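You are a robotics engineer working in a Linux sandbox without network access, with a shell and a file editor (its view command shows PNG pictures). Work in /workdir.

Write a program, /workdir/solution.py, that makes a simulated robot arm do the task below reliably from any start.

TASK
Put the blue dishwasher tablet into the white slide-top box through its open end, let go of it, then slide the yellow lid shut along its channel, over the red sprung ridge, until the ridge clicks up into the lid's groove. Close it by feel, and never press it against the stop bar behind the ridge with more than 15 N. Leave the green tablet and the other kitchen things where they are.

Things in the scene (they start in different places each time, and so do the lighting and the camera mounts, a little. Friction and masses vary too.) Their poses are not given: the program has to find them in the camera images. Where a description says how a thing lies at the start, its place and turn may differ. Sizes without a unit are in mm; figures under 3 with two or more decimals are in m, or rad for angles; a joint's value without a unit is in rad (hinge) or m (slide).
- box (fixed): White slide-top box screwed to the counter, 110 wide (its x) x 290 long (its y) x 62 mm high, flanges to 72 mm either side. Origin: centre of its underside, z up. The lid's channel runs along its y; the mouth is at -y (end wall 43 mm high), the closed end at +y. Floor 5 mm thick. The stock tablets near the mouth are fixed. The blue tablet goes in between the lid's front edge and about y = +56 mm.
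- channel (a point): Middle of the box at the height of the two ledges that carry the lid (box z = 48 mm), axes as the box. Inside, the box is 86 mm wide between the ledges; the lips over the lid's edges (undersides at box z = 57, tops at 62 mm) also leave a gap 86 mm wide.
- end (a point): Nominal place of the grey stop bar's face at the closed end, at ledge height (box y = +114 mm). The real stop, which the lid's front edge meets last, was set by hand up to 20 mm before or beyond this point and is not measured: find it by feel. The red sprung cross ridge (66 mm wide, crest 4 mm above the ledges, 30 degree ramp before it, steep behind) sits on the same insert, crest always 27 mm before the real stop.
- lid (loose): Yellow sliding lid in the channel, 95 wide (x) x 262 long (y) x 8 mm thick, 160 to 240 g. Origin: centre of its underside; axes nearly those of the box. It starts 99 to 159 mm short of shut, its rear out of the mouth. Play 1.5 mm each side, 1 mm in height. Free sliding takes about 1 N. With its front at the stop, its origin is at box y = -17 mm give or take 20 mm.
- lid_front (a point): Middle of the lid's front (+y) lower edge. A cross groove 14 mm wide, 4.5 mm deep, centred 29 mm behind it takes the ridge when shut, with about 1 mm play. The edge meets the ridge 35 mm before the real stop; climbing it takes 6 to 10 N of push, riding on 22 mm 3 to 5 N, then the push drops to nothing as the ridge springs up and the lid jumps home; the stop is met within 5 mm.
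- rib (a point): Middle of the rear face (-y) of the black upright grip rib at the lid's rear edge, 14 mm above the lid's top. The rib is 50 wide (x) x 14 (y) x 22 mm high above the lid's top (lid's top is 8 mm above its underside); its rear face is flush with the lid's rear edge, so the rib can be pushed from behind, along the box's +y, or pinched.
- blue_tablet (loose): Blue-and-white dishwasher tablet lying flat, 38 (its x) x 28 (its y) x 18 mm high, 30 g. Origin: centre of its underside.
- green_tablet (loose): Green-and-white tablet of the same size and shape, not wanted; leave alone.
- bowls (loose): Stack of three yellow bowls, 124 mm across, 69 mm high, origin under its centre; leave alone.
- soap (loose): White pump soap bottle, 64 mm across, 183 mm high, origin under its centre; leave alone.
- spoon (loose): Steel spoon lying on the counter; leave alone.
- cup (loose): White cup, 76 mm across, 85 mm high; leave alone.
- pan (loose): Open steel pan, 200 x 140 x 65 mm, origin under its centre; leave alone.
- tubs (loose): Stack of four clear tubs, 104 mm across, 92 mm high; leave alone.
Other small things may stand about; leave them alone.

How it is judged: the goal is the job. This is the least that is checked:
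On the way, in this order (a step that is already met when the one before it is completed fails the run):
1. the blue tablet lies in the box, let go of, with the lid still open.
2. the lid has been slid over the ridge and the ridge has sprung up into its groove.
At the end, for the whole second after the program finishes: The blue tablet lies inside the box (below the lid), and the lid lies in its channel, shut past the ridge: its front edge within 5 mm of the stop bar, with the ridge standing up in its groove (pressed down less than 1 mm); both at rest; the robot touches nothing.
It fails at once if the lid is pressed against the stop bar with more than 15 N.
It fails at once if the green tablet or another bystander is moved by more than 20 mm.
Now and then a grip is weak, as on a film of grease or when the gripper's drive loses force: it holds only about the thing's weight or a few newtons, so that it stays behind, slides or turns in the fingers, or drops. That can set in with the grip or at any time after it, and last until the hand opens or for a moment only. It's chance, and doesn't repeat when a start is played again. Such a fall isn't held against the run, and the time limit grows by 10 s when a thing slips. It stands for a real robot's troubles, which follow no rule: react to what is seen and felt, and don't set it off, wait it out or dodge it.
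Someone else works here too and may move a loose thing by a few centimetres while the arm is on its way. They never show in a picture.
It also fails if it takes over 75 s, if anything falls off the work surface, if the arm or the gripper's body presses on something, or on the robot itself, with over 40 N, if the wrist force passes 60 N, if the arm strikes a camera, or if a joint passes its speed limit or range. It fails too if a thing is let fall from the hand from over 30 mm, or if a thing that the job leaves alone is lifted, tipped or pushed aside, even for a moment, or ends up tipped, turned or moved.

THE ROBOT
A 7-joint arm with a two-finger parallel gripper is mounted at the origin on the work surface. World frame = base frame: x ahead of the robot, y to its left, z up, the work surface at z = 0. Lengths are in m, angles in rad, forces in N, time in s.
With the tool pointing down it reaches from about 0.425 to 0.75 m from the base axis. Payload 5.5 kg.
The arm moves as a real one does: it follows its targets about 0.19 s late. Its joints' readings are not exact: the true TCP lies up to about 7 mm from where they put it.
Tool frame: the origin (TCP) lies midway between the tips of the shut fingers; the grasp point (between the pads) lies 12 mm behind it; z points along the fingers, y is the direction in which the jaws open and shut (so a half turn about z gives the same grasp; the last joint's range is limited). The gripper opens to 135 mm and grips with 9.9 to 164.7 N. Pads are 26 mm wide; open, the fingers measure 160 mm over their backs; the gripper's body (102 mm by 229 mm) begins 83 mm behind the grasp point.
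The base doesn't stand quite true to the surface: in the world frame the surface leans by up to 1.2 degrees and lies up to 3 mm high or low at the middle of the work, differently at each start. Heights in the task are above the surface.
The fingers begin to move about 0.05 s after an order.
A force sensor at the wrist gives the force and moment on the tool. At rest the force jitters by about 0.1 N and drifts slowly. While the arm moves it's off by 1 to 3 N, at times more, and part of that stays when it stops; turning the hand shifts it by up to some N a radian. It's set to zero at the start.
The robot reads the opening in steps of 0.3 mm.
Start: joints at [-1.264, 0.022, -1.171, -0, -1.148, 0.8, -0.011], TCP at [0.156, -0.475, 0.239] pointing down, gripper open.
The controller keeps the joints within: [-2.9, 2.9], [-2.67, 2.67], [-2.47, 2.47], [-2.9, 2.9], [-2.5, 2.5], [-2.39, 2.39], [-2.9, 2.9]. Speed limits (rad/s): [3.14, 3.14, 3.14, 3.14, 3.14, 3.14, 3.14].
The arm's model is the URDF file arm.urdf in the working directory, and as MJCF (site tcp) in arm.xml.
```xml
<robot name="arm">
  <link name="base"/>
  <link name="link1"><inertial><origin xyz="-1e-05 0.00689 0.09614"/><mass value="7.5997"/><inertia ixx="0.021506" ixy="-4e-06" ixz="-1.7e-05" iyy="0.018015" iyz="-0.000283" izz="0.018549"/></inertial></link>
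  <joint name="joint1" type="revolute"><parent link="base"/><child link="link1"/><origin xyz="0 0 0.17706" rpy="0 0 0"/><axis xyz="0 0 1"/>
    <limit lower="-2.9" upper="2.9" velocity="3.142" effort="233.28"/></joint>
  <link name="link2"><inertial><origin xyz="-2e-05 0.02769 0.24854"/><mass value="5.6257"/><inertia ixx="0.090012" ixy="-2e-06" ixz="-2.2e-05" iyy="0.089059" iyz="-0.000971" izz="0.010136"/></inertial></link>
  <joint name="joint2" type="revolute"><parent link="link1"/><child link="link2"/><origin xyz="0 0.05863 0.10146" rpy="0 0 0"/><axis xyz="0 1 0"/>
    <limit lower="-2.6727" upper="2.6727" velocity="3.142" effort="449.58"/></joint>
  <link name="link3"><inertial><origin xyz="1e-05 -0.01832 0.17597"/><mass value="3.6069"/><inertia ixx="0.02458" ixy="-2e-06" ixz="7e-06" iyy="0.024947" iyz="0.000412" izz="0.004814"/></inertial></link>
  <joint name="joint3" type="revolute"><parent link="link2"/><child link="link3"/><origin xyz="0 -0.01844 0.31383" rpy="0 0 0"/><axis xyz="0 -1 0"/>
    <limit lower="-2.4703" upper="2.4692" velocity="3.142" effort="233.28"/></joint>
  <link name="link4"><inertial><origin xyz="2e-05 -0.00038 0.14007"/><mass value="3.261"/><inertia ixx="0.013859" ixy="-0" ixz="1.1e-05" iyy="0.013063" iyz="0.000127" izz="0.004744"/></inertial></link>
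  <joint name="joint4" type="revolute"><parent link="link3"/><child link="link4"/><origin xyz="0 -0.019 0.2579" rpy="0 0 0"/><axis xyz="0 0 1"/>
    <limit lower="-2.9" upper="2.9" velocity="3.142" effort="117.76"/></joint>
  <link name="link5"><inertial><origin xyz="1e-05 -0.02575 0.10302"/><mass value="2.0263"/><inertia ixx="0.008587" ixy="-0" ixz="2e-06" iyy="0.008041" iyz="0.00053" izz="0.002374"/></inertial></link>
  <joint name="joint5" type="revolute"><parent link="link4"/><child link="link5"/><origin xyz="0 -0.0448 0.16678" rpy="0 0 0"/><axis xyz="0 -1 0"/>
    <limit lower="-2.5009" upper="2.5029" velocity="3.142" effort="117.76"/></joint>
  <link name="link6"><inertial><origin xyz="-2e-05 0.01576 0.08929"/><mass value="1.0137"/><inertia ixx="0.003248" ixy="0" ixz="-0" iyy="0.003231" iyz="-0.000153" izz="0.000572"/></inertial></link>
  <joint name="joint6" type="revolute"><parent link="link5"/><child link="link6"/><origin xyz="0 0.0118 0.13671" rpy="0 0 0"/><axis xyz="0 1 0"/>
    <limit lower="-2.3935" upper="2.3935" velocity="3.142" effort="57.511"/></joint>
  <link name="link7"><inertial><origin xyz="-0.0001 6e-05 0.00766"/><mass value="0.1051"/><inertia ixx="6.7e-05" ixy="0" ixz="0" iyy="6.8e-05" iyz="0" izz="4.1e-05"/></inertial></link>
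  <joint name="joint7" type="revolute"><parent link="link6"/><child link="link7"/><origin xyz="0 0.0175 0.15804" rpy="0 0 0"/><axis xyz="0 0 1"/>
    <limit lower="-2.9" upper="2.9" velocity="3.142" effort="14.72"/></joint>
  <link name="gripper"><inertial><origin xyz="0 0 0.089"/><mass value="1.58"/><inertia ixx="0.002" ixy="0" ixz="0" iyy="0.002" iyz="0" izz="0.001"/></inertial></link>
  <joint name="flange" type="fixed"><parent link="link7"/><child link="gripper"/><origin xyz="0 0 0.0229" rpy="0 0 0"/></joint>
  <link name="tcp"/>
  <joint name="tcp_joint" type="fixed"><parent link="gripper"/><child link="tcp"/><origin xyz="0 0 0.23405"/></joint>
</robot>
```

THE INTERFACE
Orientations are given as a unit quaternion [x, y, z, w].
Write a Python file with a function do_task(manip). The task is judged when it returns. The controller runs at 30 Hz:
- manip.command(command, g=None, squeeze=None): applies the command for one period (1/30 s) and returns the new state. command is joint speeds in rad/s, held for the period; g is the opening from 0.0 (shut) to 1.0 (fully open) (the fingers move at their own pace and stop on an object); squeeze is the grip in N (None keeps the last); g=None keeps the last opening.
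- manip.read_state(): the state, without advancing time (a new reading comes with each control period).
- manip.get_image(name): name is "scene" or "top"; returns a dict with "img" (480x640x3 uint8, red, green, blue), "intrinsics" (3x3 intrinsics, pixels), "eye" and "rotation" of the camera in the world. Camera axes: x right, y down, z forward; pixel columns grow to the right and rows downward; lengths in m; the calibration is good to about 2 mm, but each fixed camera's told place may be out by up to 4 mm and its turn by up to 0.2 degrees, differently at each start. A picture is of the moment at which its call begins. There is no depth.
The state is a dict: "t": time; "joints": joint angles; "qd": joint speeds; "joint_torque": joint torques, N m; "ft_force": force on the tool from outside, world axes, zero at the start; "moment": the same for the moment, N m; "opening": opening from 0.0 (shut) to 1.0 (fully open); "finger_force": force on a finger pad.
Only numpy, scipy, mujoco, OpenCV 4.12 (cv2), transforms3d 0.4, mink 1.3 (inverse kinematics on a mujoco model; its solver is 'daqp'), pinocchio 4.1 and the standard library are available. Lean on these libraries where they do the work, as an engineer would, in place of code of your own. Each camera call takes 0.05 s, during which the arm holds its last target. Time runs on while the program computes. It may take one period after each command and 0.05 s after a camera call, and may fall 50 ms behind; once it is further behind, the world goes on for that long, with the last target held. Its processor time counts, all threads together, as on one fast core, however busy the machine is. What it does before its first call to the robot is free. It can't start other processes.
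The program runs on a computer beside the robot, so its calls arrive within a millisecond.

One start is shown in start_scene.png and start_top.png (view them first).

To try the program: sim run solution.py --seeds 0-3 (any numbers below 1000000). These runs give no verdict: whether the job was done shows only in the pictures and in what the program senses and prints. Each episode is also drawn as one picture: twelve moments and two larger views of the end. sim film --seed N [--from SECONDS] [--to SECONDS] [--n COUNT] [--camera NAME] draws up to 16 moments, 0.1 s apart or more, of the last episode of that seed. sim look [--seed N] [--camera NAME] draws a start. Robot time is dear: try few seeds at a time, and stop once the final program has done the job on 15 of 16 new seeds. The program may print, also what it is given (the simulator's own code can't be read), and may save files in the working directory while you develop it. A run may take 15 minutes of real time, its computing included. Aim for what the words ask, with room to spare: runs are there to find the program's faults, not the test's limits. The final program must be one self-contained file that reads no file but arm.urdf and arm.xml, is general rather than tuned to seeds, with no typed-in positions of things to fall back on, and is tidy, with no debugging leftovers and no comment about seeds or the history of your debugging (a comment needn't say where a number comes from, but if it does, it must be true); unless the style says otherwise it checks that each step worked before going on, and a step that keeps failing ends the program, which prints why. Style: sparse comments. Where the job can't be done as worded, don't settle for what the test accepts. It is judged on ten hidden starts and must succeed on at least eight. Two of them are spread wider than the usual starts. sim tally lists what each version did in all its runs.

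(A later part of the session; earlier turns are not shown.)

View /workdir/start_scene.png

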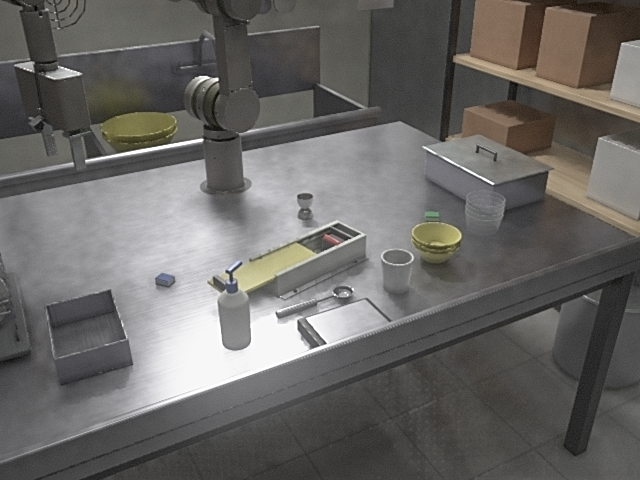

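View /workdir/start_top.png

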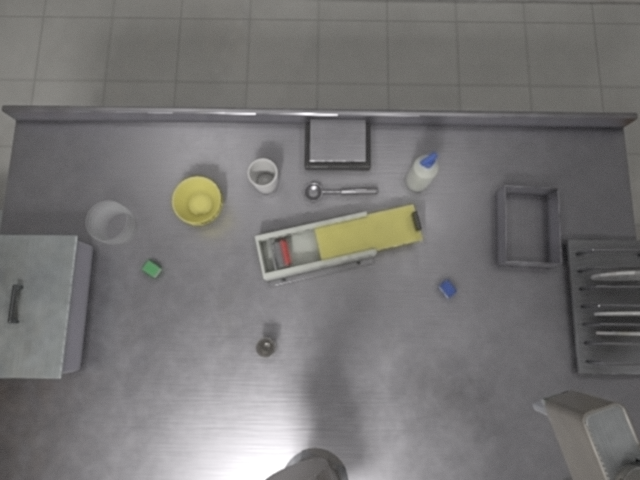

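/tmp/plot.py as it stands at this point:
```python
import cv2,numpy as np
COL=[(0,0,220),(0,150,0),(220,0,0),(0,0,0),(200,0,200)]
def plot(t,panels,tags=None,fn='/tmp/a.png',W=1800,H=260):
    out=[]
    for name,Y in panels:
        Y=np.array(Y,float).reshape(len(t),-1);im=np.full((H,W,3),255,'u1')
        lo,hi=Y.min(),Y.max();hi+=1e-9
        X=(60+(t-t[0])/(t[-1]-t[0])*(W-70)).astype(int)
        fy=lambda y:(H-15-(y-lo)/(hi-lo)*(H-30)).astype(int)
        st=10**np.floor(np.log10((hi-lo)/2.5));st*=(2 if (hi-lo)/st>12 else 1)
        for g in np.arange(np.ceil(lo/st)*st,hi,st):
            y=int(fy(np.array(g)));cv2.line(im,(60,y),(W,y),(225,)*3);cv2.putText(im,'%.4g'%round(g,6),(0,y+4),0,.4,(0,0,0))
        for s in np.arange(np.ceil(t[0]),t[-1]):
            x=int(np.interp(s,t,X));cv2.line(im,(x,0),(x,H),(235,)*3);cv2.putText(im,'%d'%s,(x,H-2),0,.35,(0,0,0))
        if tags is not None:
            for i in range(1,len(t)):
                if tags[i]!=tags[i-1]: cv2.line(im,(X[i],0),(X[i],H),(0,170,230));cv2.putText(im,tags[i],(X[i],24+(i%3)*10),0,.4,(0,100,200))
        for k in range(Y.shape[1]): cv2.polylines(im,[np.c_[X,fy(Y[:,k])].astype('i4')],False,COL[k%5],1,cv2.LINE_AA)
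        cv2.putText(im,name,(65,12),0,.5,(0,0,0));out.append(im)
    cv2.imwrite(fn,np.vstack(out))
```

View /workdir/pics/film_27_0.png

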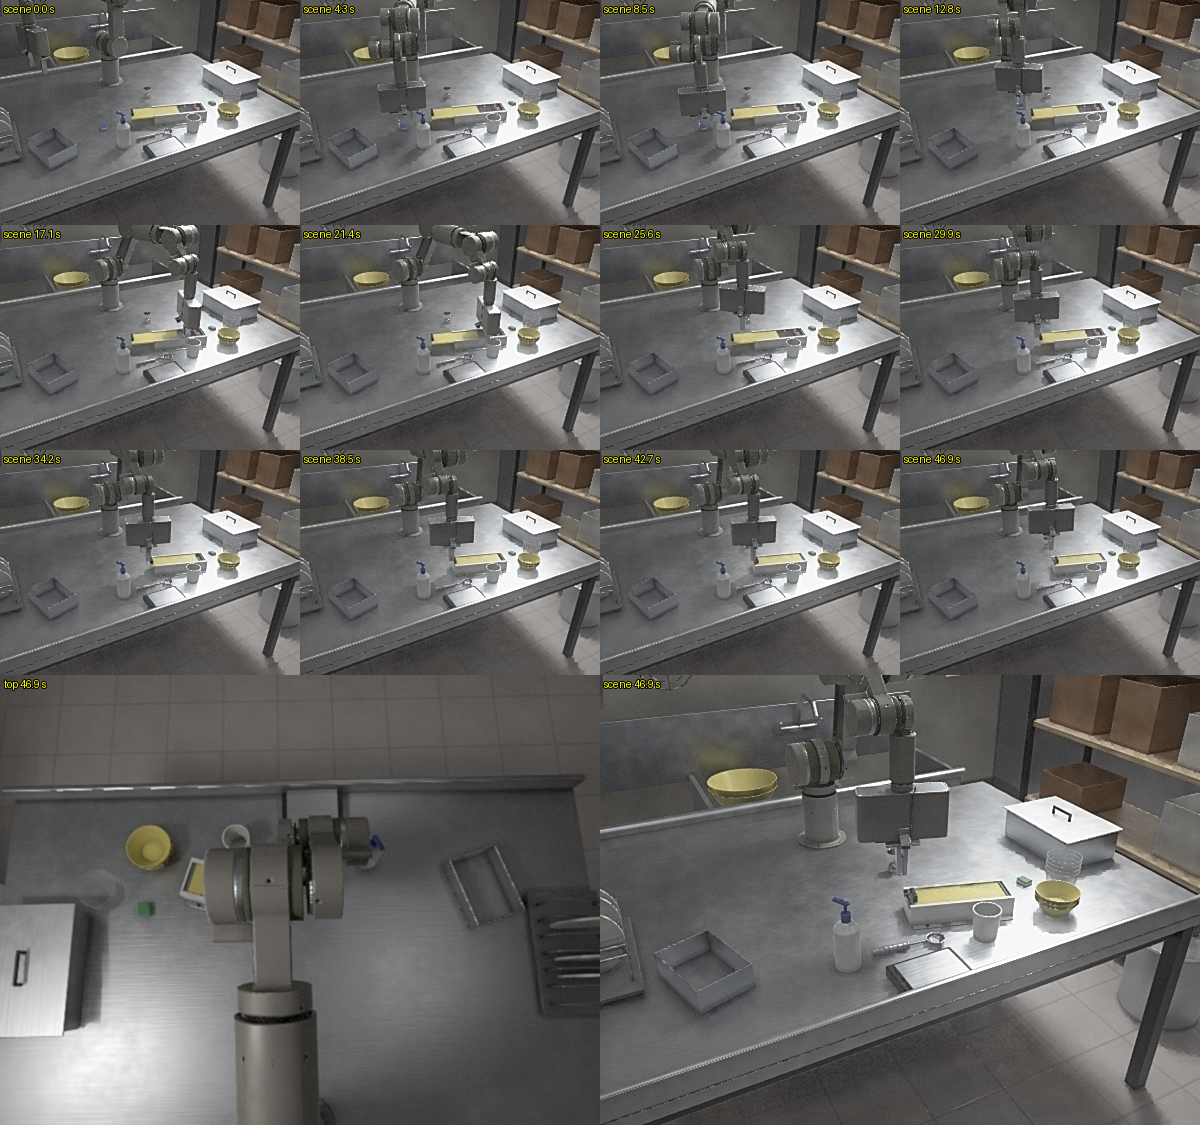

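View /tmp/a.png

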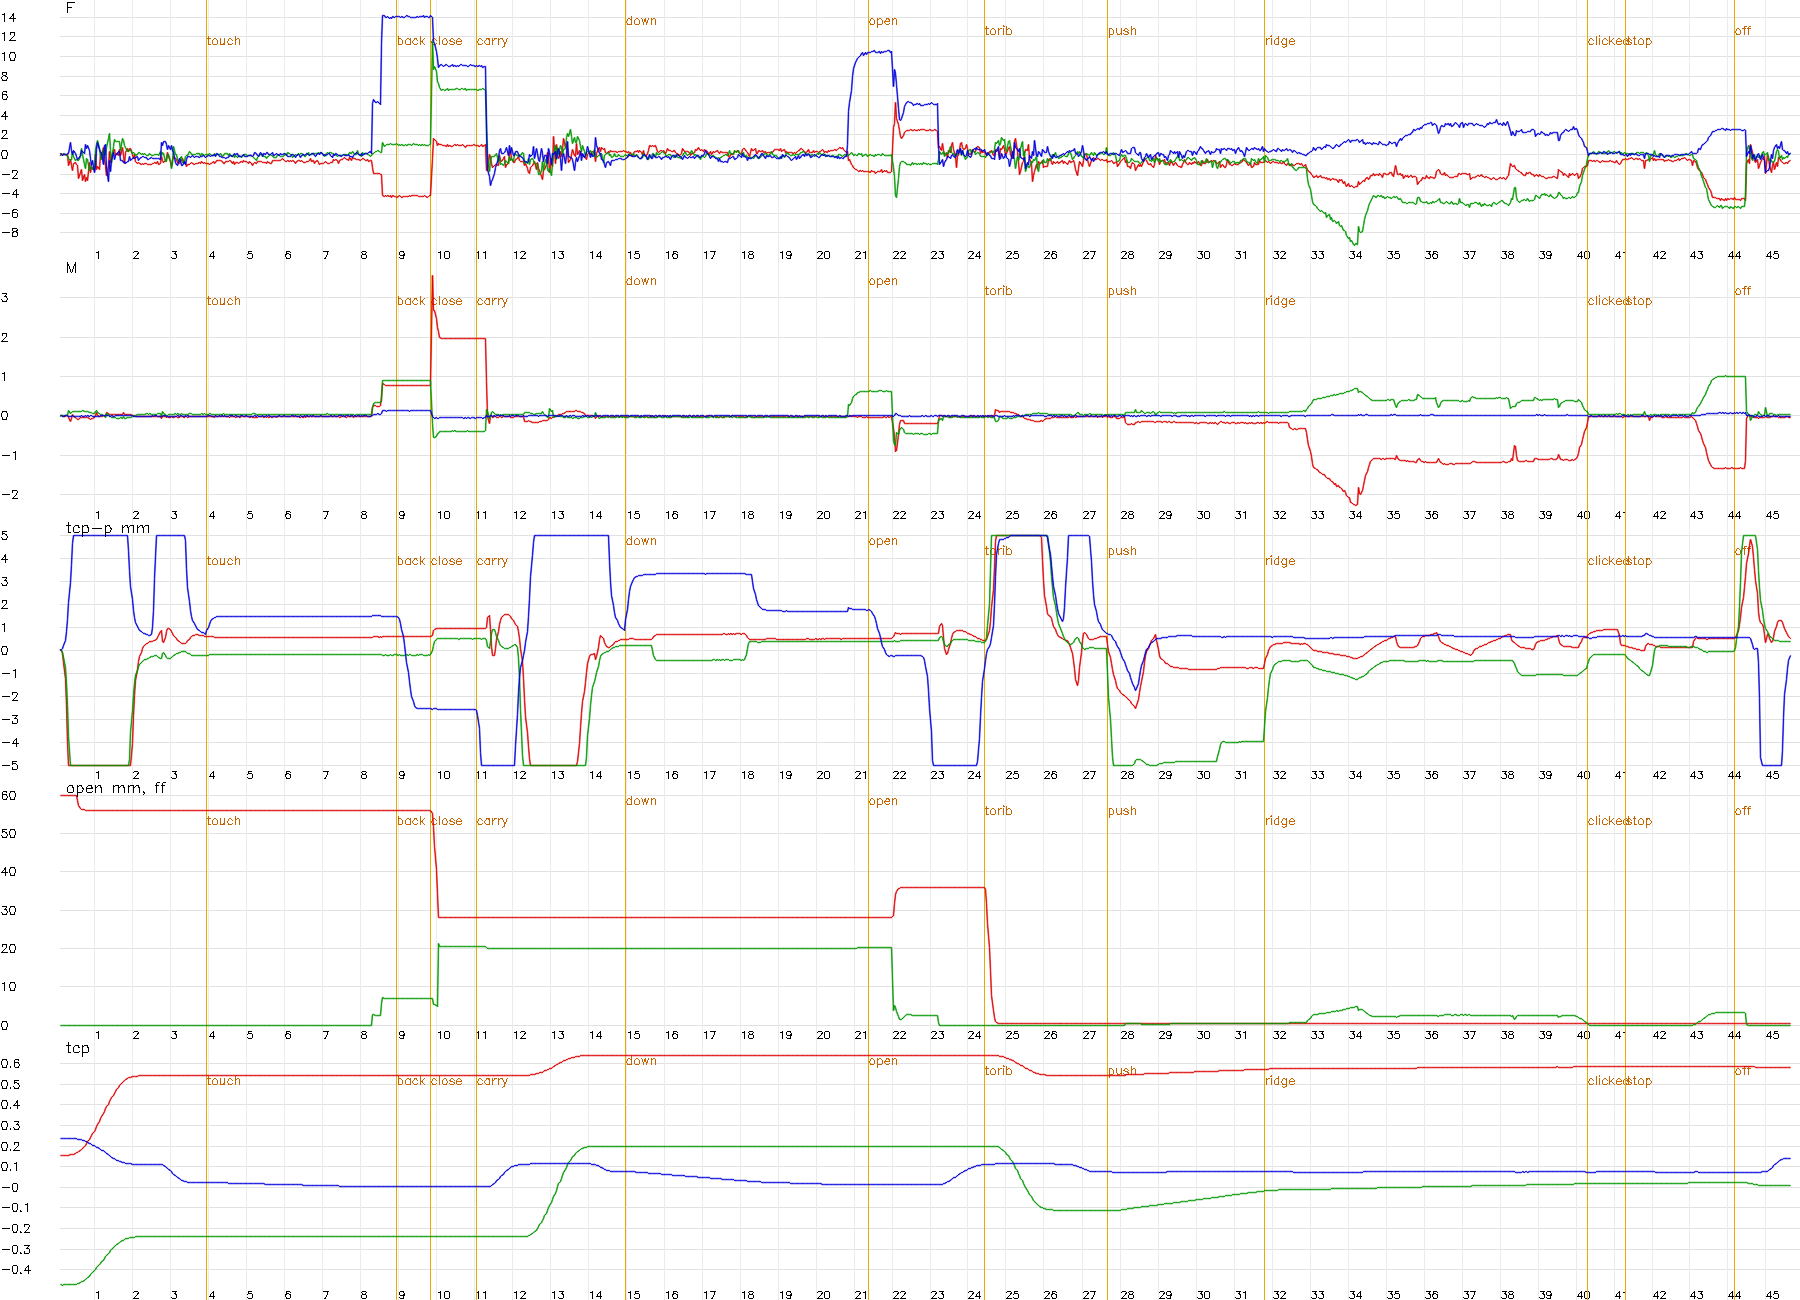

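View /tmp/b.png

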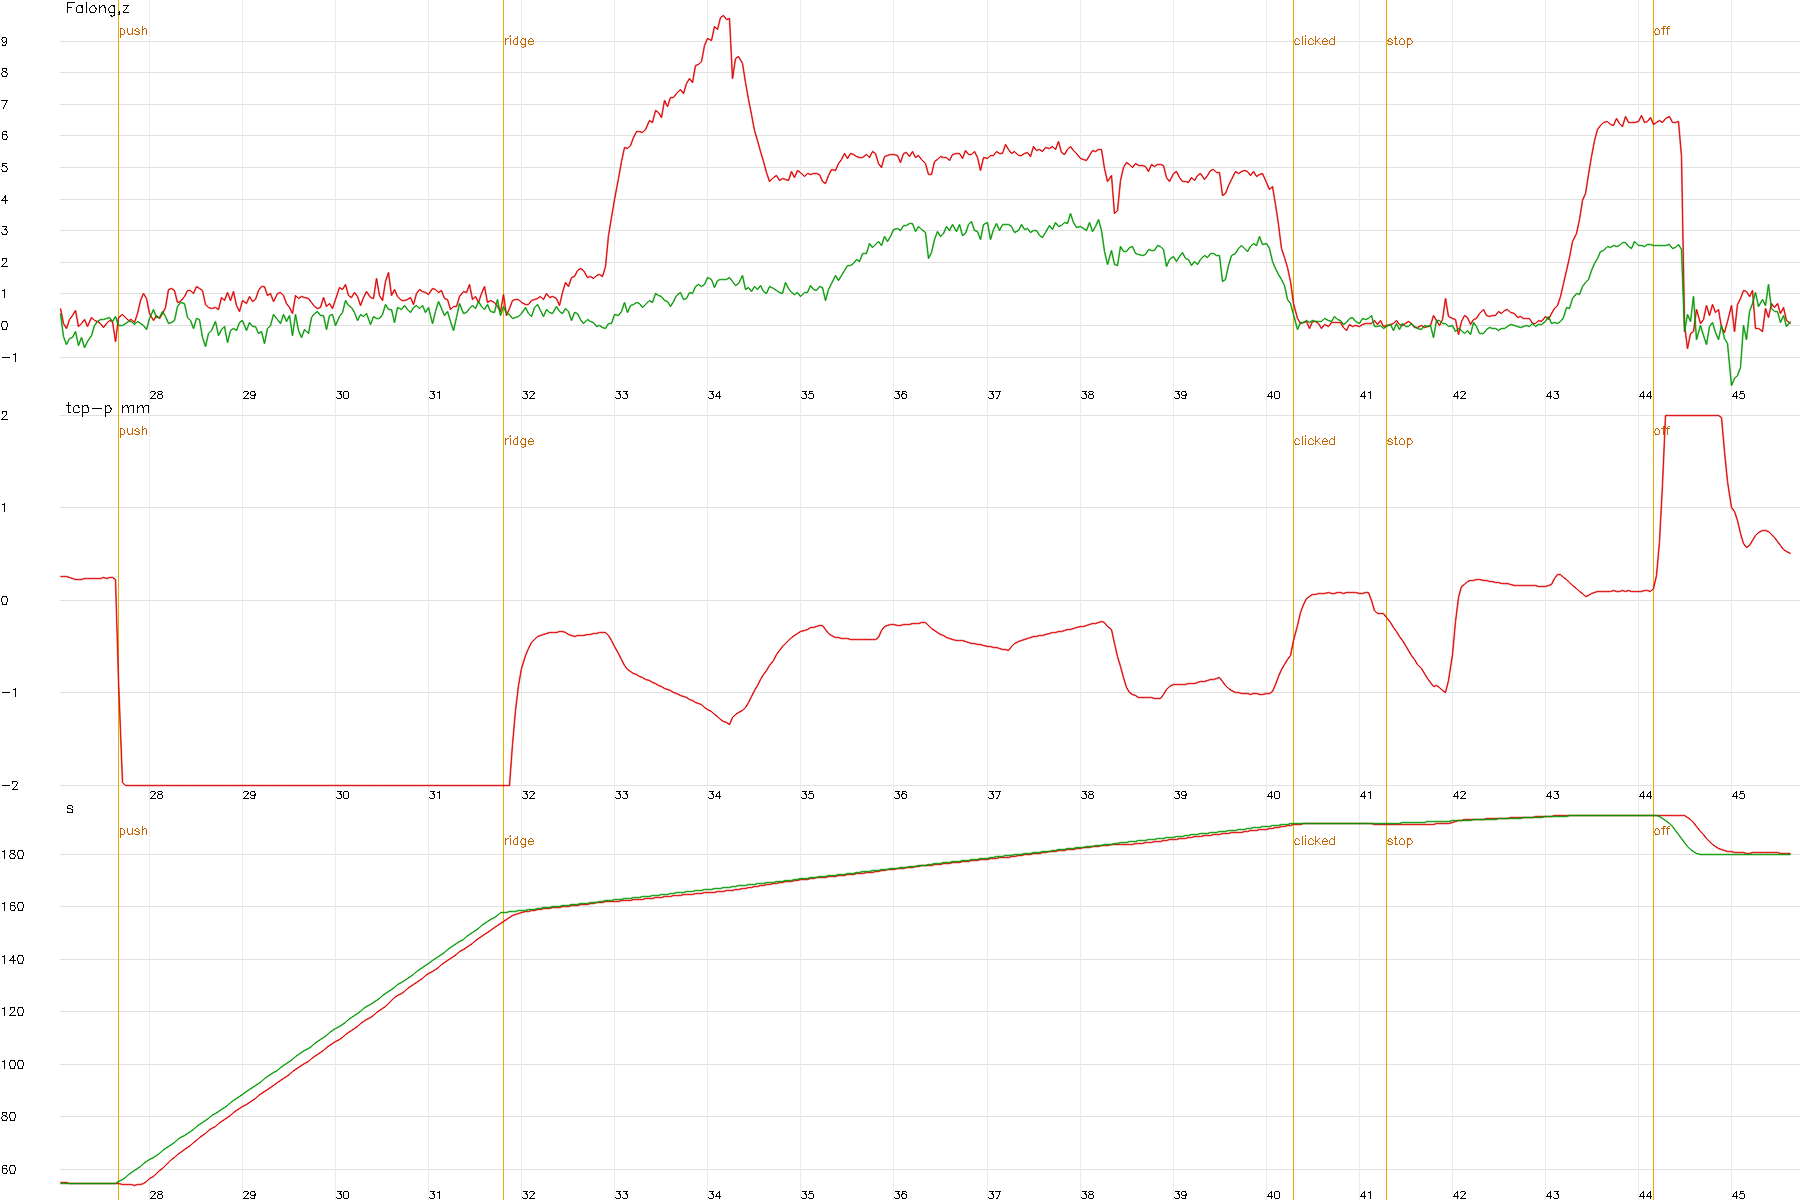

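```bash
cd /workdir; cp log.pkl /tmp/log0.pkl; cat > /tmp/p2.py <<'E'
import sys;sys.path.insert(0,'/tmp')
from plot import *
import pickle
L=pickle.load(open('log.pkl','rb'));g=lambda k:np.array([l[k] for l in L]);t=g('t')
e=(g('qc')-g('joints'))*1e3;v=np.gradient(g('qc'),axis=0)*30e3
plot(t,[(f'j{j+1} err mrad(red), 0.19*vcmd(green)',np.clip(np.c_[e[:,j],.19*v[:,j]],-10,10)) for j in (0,1,2,4,5,6)],g('tag'),H=220)
np.set_printoptions(precision=2,suppress=True,linewidth=200)
for l in L:
    if 8.2<l['t']<9.6 or 10.9<l['t']<11.5 or 20.6<l['t']<21.1: print('%.2f'%l['t'],l['tag'],'%.2f %.2f'%(l['p'][2]*1e3,l['tcp'][2]*1e3),l['ft_force'],(l['qc']-l['joints'])*1e3,l['joint_torque'][[1,2,4]])
E
python /tmp/p2.py; sim film --seed 0 --from 0 --to 12 --n 12 --camera scene
```

View /tmp/a.png

```text
8.22 touch 0.50 1.96 [-0.71  0.01  0.17] [-0.01  1.17 -1.62 -0.08  0.36 -1.14  0.01] [-24.23  25.56   8.42]
8.25 touch 0.33 1.80 [-0.62 -0.24  0.26] [ 0.    1.17 -1.62 -0.08  0.36 -1.13  0.01] [-24.23  25.56   8.43]
8.28 touch 0.17 1.63 [-0.65 -0.06  0.1 ] [-0.01  1.17 -1.62 -0.08  0.36 -1.13  0.01] [-24.23  25.55   8.42]
8.32 touch 0.00 1.50 [-1.31  0.07  5.23] [ 0.    1.2  -1.66 -0.08  0.37 -1.18  0.02] [-23.54  24.82   8.44]
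8.35 touch 0.00 1.50 [-1.97  0.16  5.65] [-0.    1.19 -1.66 -0.08  0.35 -1.2   0.02] [-21.51  23.59   8.79]
8.38 touch 0.00 1.50 [-1.97  0.35  5.3 ] [-0.01  1.2  -1.66 -0.08  0.35 -1.19  0.02] [-20.69  22.93   8.99]
8.42 touch 0.00 1.50 [-1.88  0.29  5.26] [-0.    1.19 -1.66 -0.08  0.35 -1.19  0.03] [-19.99  22.34   9.17]
8.45 touch 0.00 1.50 [-1.89  0.36  5.37] [ 0.01  1.2  -1.66 -0.08  0.35 -1.2   0.03] [-19.36  21.82   9.34]
8.48 touch 0.00 1.50 [-1.9   0.28  5.25] [ 0.    1.2  -1.66 -0.08  0.35 -1.2   0.02] [-18.74  21.3    9.51]
8.52 touch 0.00 1.51 [-1.99  0.26  5.11] [-0.01  1.21 -1.66 -0.08  0.35 -1.19  0.02] [-18.14  20.81   9.66]
8.55 touch 0.00 1.46 [-2.04  0.2  11.29] [ 0.    1.23 -1.52 -0.08  0.21 -1.21  0.03] [-17.93  21.93   8.86]
8.58 touch 0.00 1.44 [-4.2   1.18 14.22] [-0.    1.24 -1.46 -0.08  0.07 -1.28  0.06] [-17.88  21.7    9.2 ]
8.62 touch 0.00 1.44 [-4.31  0.86 14.23] [ 0.    1.24 -1.45 -0.08  0.07 -1.28  0.06] [-17.85  21.4    9.23]
8.65 touch 0.00 1.45 [-4.18  0.92 13.98] [-0.    1.24 -1.45 -0.08  0.07 -1.27  0.06] [-17.82  21.37   9.24]
8.68 touch 0.00 1.45 [-4.28  1.04 13.93] [-0.    1.25 -1.46 -0.08  0.07 -1.27  0.06] [-17.8   21.35   9.25]
8.72 touch 0.00 1.45 [-4.21  1.   14.04] [-0.    1.24 -1.46 -0.08  0.07 -1.27  0.06] [-17.79  21.33   9.26]
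8.75 touch 0.00 1.45 [-4.29  1.01 13.92] [ 0.    1.25 -1.45 -0.08  0.07 -1.27  0.06] [-17.78  21.33   9.26]
8.78 touch 0.00 1.45 [-4.18  1.1  13.96] [ 0.    1.25 -1.45 -0.08  0.07 -1.27  0.06] [-17.77  21.32   9.27]
8.82 touch 0.00 1.45 [-4.36  1.07 13.91] [ 0.    1.25 -1.45 -0.08  0.07 -1.28  0.07] [-17.77  21.31   9.26]
8.85 touch 0.00 1.44 [-4.18  1.03 14.03] [-0.    1.24 -1.45 -0.08  0.07 -1.27  0.06] [-17.76  21.31   9.27]
8.88 touch 0.00 1.45 [-4.26  1.   13.99] [-0.    1.24 -1.45 -0.08  0.07 -1.28  0.06] [-17.76  21.31   9.27]
8.92 touch 0.00 1.44 [-4.28  0.98 14.04] [-0.01  1.24 -1.45 -0.08  0.07 -1.27  0.06] [-17.77  21.31   9.28]
8.95 back 0.01 1.45 [-4.33  1.1  14.11] [-0.    1.24 -1.44 -0.08  0.07 -1.26  0.06] [-17.77  21.31   9.27]
8.98 back 0.05 1.45 [-4.31  0.97 14.11] [-0.    1.21 -1.4  -0.08  0.04 -1.22  0.07] [-17.77  21.31   9.27]
9.02 back 0.14 1.45 [-4.19  1.06 14.05] [-0.    1.13 -1.29 -0.09 -0.03 -1.09  0.06] [-17.82  21.35   9.26]
9.05 back 0.31 1.45 [-4.24  0.93 13.97] [-0.    1.   -1.09 -0.07 -0.14 -0.88  0.06] [-18.    21.47   9.24]
9.08 back 0.54 1.45 [-4.34  1.04 14.04] [-0.    0.82 -0.82 -0.08 -0.3  -0.58  0.06] [-18.37  21.73   9.18]
9.12 back 0.84 1.45 [-4.23  0.94 13.93] [ 0.    0.58 -0.46 -0.08 -0.51 -0.2   0.06] [-18.98  22.16   9.08]
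9.15 back 1.19 1.45 [-4.24  0.96 14.02] [-0.    0.31 -0.04 -0.08 -0.76  0.25  0.06] [-19.87  22.81   8.91]
9.18 back 1.59 1.45 [-4.33  0.99 14.09] [-0.   -0.01  0.43 -0.08 -1.03  0.75  0.06] [-21.05  23.67   8.71]
9.22 back 2.00 1.45 [-4.26  0.9  14.14] [-0.   -0.33  0.92 -0.08 -1.32  1.28  0.06] [-22.47  24.73   8.44]
9.25 back 2.41 1.45 [-4.29  1.04 14.13] [ 0.   -0.65  1.41 -0.07 -1.6   1.81  0.05] [-24.11  25.96   8.12]
9.28 back 2.81 1.44 [-4.22  1.02 14.08] [-0.01 -0.96  1.88 -0.08 -1.88  2.31  0.06] [-25.9   27.31   7.75]
9.32 back 3.16 1.44 [-4.25  0.99 13.98] [-0.   -1.23  2.3  -0.08 -2.12  2.76  0.06] [-27.76  28.75   7.36]
9.35 back 3.46 1.45 [-4.17  0.96 14.01] [-0.   -1.46  2.66 -0.08 -2.32  3.15  0.06] [-29.6   30.18   6.95]
9.38 back 3.69 1.45 [-4.14  1.13 13.96] [ 0.   -1.64  2.94 -0.08 -2.49  3.45  0.06] [-31.35  31.56   6.56]
9.42 back 3.86 1.45 [-4.22  1.01 13.97] [ 0.   -1.77  3.13 -0.08 -2.6   3.66  0.05] [-32.92  32.83   6.17]
9.45 back 3.95 1.45 [-4.22  1.01 13.97] [-0.   -1.85  3.25 -0.08 -2.67  3.78  0.06] [-34.27  33.94   5.83]
9.48 back 3.99 1.45 [-4.18  1.   14.05] [-0.   -1.87  3.31 -0.08 -2.7   3.83  0.07] [-35.35  34.84   5.54]
9.52 back 4.00 1.45 [-4.26  0.93 14.02] [-0.   -1.88  3.31 -0.07 -2.7   3.84  0.06] [-36.14  35.54   5.3 ]
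9.55 back 4.00 1.44 [-4.24  1.02 14.11] [-0.   -1.88  3.31 -0.08 -2.7   3.84  0.06] [-36.7   36.04   5.12]
9.58 back 4.00 1.45 [-4.25  0.96 14.05] [-0.   -1.88  3.31 -0.09 -2.7   3.84  0.06] [-37.07  36.38   4.97]
10.92 close 4.00 1.42 [0.96 6.65 9.08] [-1.19 -1.9   3.33 -0.24 -2.76  3.92 -0.03] [-37.83  37.17   4.61]
10.95 close 4.00 1.43 [0.92 6.66 9.09] [-1.19 -1.89  3.33 -0.24 -2.77  3.92 -0.02] [-37.83  37.18   4.61]
10.98 close 4.00 1.43 [1.04 6.67 9.06] [-1.19 -1.9   3.33 -0.24 -2.77  3.92 -0.02] [-37.82  37.17   4.61]
11.02 close 4.00 1.42 [0.95 6.62 9.  ] [-1.19 -1.9   3.33 -0.24 -2.77  3.92 -0.02] [-37.82  37.18   4.61]
11.05 carry 4.03 1.42 [0.94 6.67 9.07] [-1.19 -1.93  3.38 -0.24 -2.79  3.96 -0.02] [-37.83  37.17   4.61]
11.08 carry 4.26 1.43 [0.97 6.55 8.97] [-1.19 -2.1   3.63 -0.24 -2.94  4.25 -0.02] [-37.87  37.21   4.6 ]
11.12 carry 4.83 1.43 [0.82 6.6  9.05] [-1.18 -2.54  4.32 -0.24 -3.33  4.98 -0.02] [-38.17  37.42   4.57]
11.15 carry 5.86 1.42 [0.94 6.66 8.93] [-1.19 -3.33  5.57 -0.24 -4.04  6.3  -0.02] [-39.16  38.15   4.41]
11.18 carry 7.44 1.43 [0.98 6.66 9.03] [-1.18 -4.52  7.49 -0.24 -5.12  8.35 -0.02] [-41.33  39.76   4.06]
11.22 carry 9.63 1.42 [0.81 6.73 8.87] [-1.19 -6.16 10.18 -0.24 -6.6  11.18 -0.02] [-45.14  42.65   3.42]
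11.25 carry 12.44 1.43 [0.94 6.59 9.01] [-1.19 -8.23 13.66 -0.24 -8.49 14.85 -0.02] [-50.97  47.17   2.4 ]
11.28 carry 15.89 1.43 [0.98 6.56 9.03] [ -1.19 -10.71  18.    -0.24 -10.79  19.37  -0.02] [-59.08  53.63   0.91]
11.32 carry 19.95 1.48 [-1.61  3.39  2.5 ] [ -1.18 -13.61  23.    -0.14 -13.41  24.71   0.  ] [-69.62  58.28  -1.1 ]
11.35 carry 24.59 1.92 [-1.58 -0.01 -1.51] [ -1.14 -16.78  28.11  -0.08 -16.39  30.86   0.01] [-85.15  62.28  -3.7 ]
11.38 carry 29.73 3.11 [-0.04 -1.71 -2.22] [ -1.1  -20.05  32.47  -0.06 -18.71  35.87   0.  ] [-98.87  62.25  -4.31]
11.42 carry 35.31 5.45 [-0.26 -0.66 -3.19] [ -1.14 -22.39  36.36  -0.09 -19.88  38.91   0.  ] [-99.47  63.54  -3.54]
11.45 carry 41.25 9.01 [-0.93 -0.19 -2.8 ] [ -1.14 -23.64  39.68  -0.09 -20.33  40.91  -0.  ] [-97.76  63.01  -2.7 ]
11.48 carry 47.44 13.56 [-1.36 -0.15 -2.5 ] [ -1.13 -24.04  42.47  -0.07 -20.54  42.75   0.  ] [-96.04  62.26  -2.35]
20.62 down 11.00 12.69 [ 0.68 -0.03 -0.39] [-0.01  1.16 -1.82 -0.39  0.21 -1.47  0.01] [-34.08  26.33   9.04]
20.65 down 10.80 12.49 [ 0.66 -0.08 -0.35] [-0.01  1.16 -1.82 -0.39  0.22 -1.47  0.  ] [-34.08  26.33   9.03]
20.68 down 10.60 12.29 [ 0.71 -0.17 -0.38] [-0.02  1.16 -1.82 -0.39  0.22 -1.47  0.  ] [-34.08  26.33   9.02]
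20.72 down 10.40 12.09 [ 0.53 -0.06 -0.42] [-0.01  1.16 -1.82 -0.38  0.21 -1.47  0.  ] [-34.09  26.33   9.03]
20.75 down 10.20 11.89 [ 0.41 -0.02 -0.23] [-0.02  1.16 -1.82 -0.38  0.22 -1.47  0.  ] [-34.09  26.33   9.03]
20.78 down 10.00 11.69 [ 0.25 -0.08 -0.17] [-0.02  1.17 -1.81 -0.39  0.22 -1.47  0.  ] [-34.09  26.32   9.03]
20.82 down 9.80 11.49 [ 0.28 -0.04  1.02] [-0.02  1.17 -1.82 -0.39  0.22 -1.47 -0.  ] [-34.09  26.3    9.03]
20.85 down 9.60 11.43 [-0.64 -0.06  4.43] [-0.02  1.28 -1.97 -0.39  0.24 -1.66  0.  ] [-31.79  24.79   9.11]
20.88 down 9.60 11.41 [-0.55  0.03  5.33] [-0.02  1.28 -1.91 -0.39  0.17 -1.66  0.  ] [-30.81  24.27   9.15]
20.92 down 9.60 11.39 [-0.99  0.19  6.5 ] [-0.02  1.29 -1.83 -0.39  0.08 -1.67 -0.  ] [-29.91  23.82   9.09]
20.95 down 9.60 11.37 [-1.13  0.15  7.94] [-0.02  1.3  -1.77 -0.39  0.01 -1.68  0.  ] [-29.49  23.42   9.11]
20.98 down 9.60 11.36 [-1.34 -0.06  8.82] [-0.02  1.3  -1.74 -0.39 -0.03 -1.69  0.  ] [-29.22  23.11   9.18]
21.02 down 9.60 11.35 [-1.54  0.05  9.35] [-0.02  1.31 -1.72 -0.39 -0.05 -1.7  -0.  ] [-29.03  22.92   9.21]
21.05 down 9.60 11.35 [-1.54 -0.06  9.56] [-0.02  1.31 -1.7  -0.39 -0.06 -1.69  0.01] [-28.91  22.78   9.23]
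21.08 down 9.60 11.35 [-1.63 -0.13  9.83] [-0.02  1.31 -1.7  -0.39 -0.08 -1.69  0.  ] [-28.84  22.7    9.24]
picture: /workdir/pics/part_0_0.png
```

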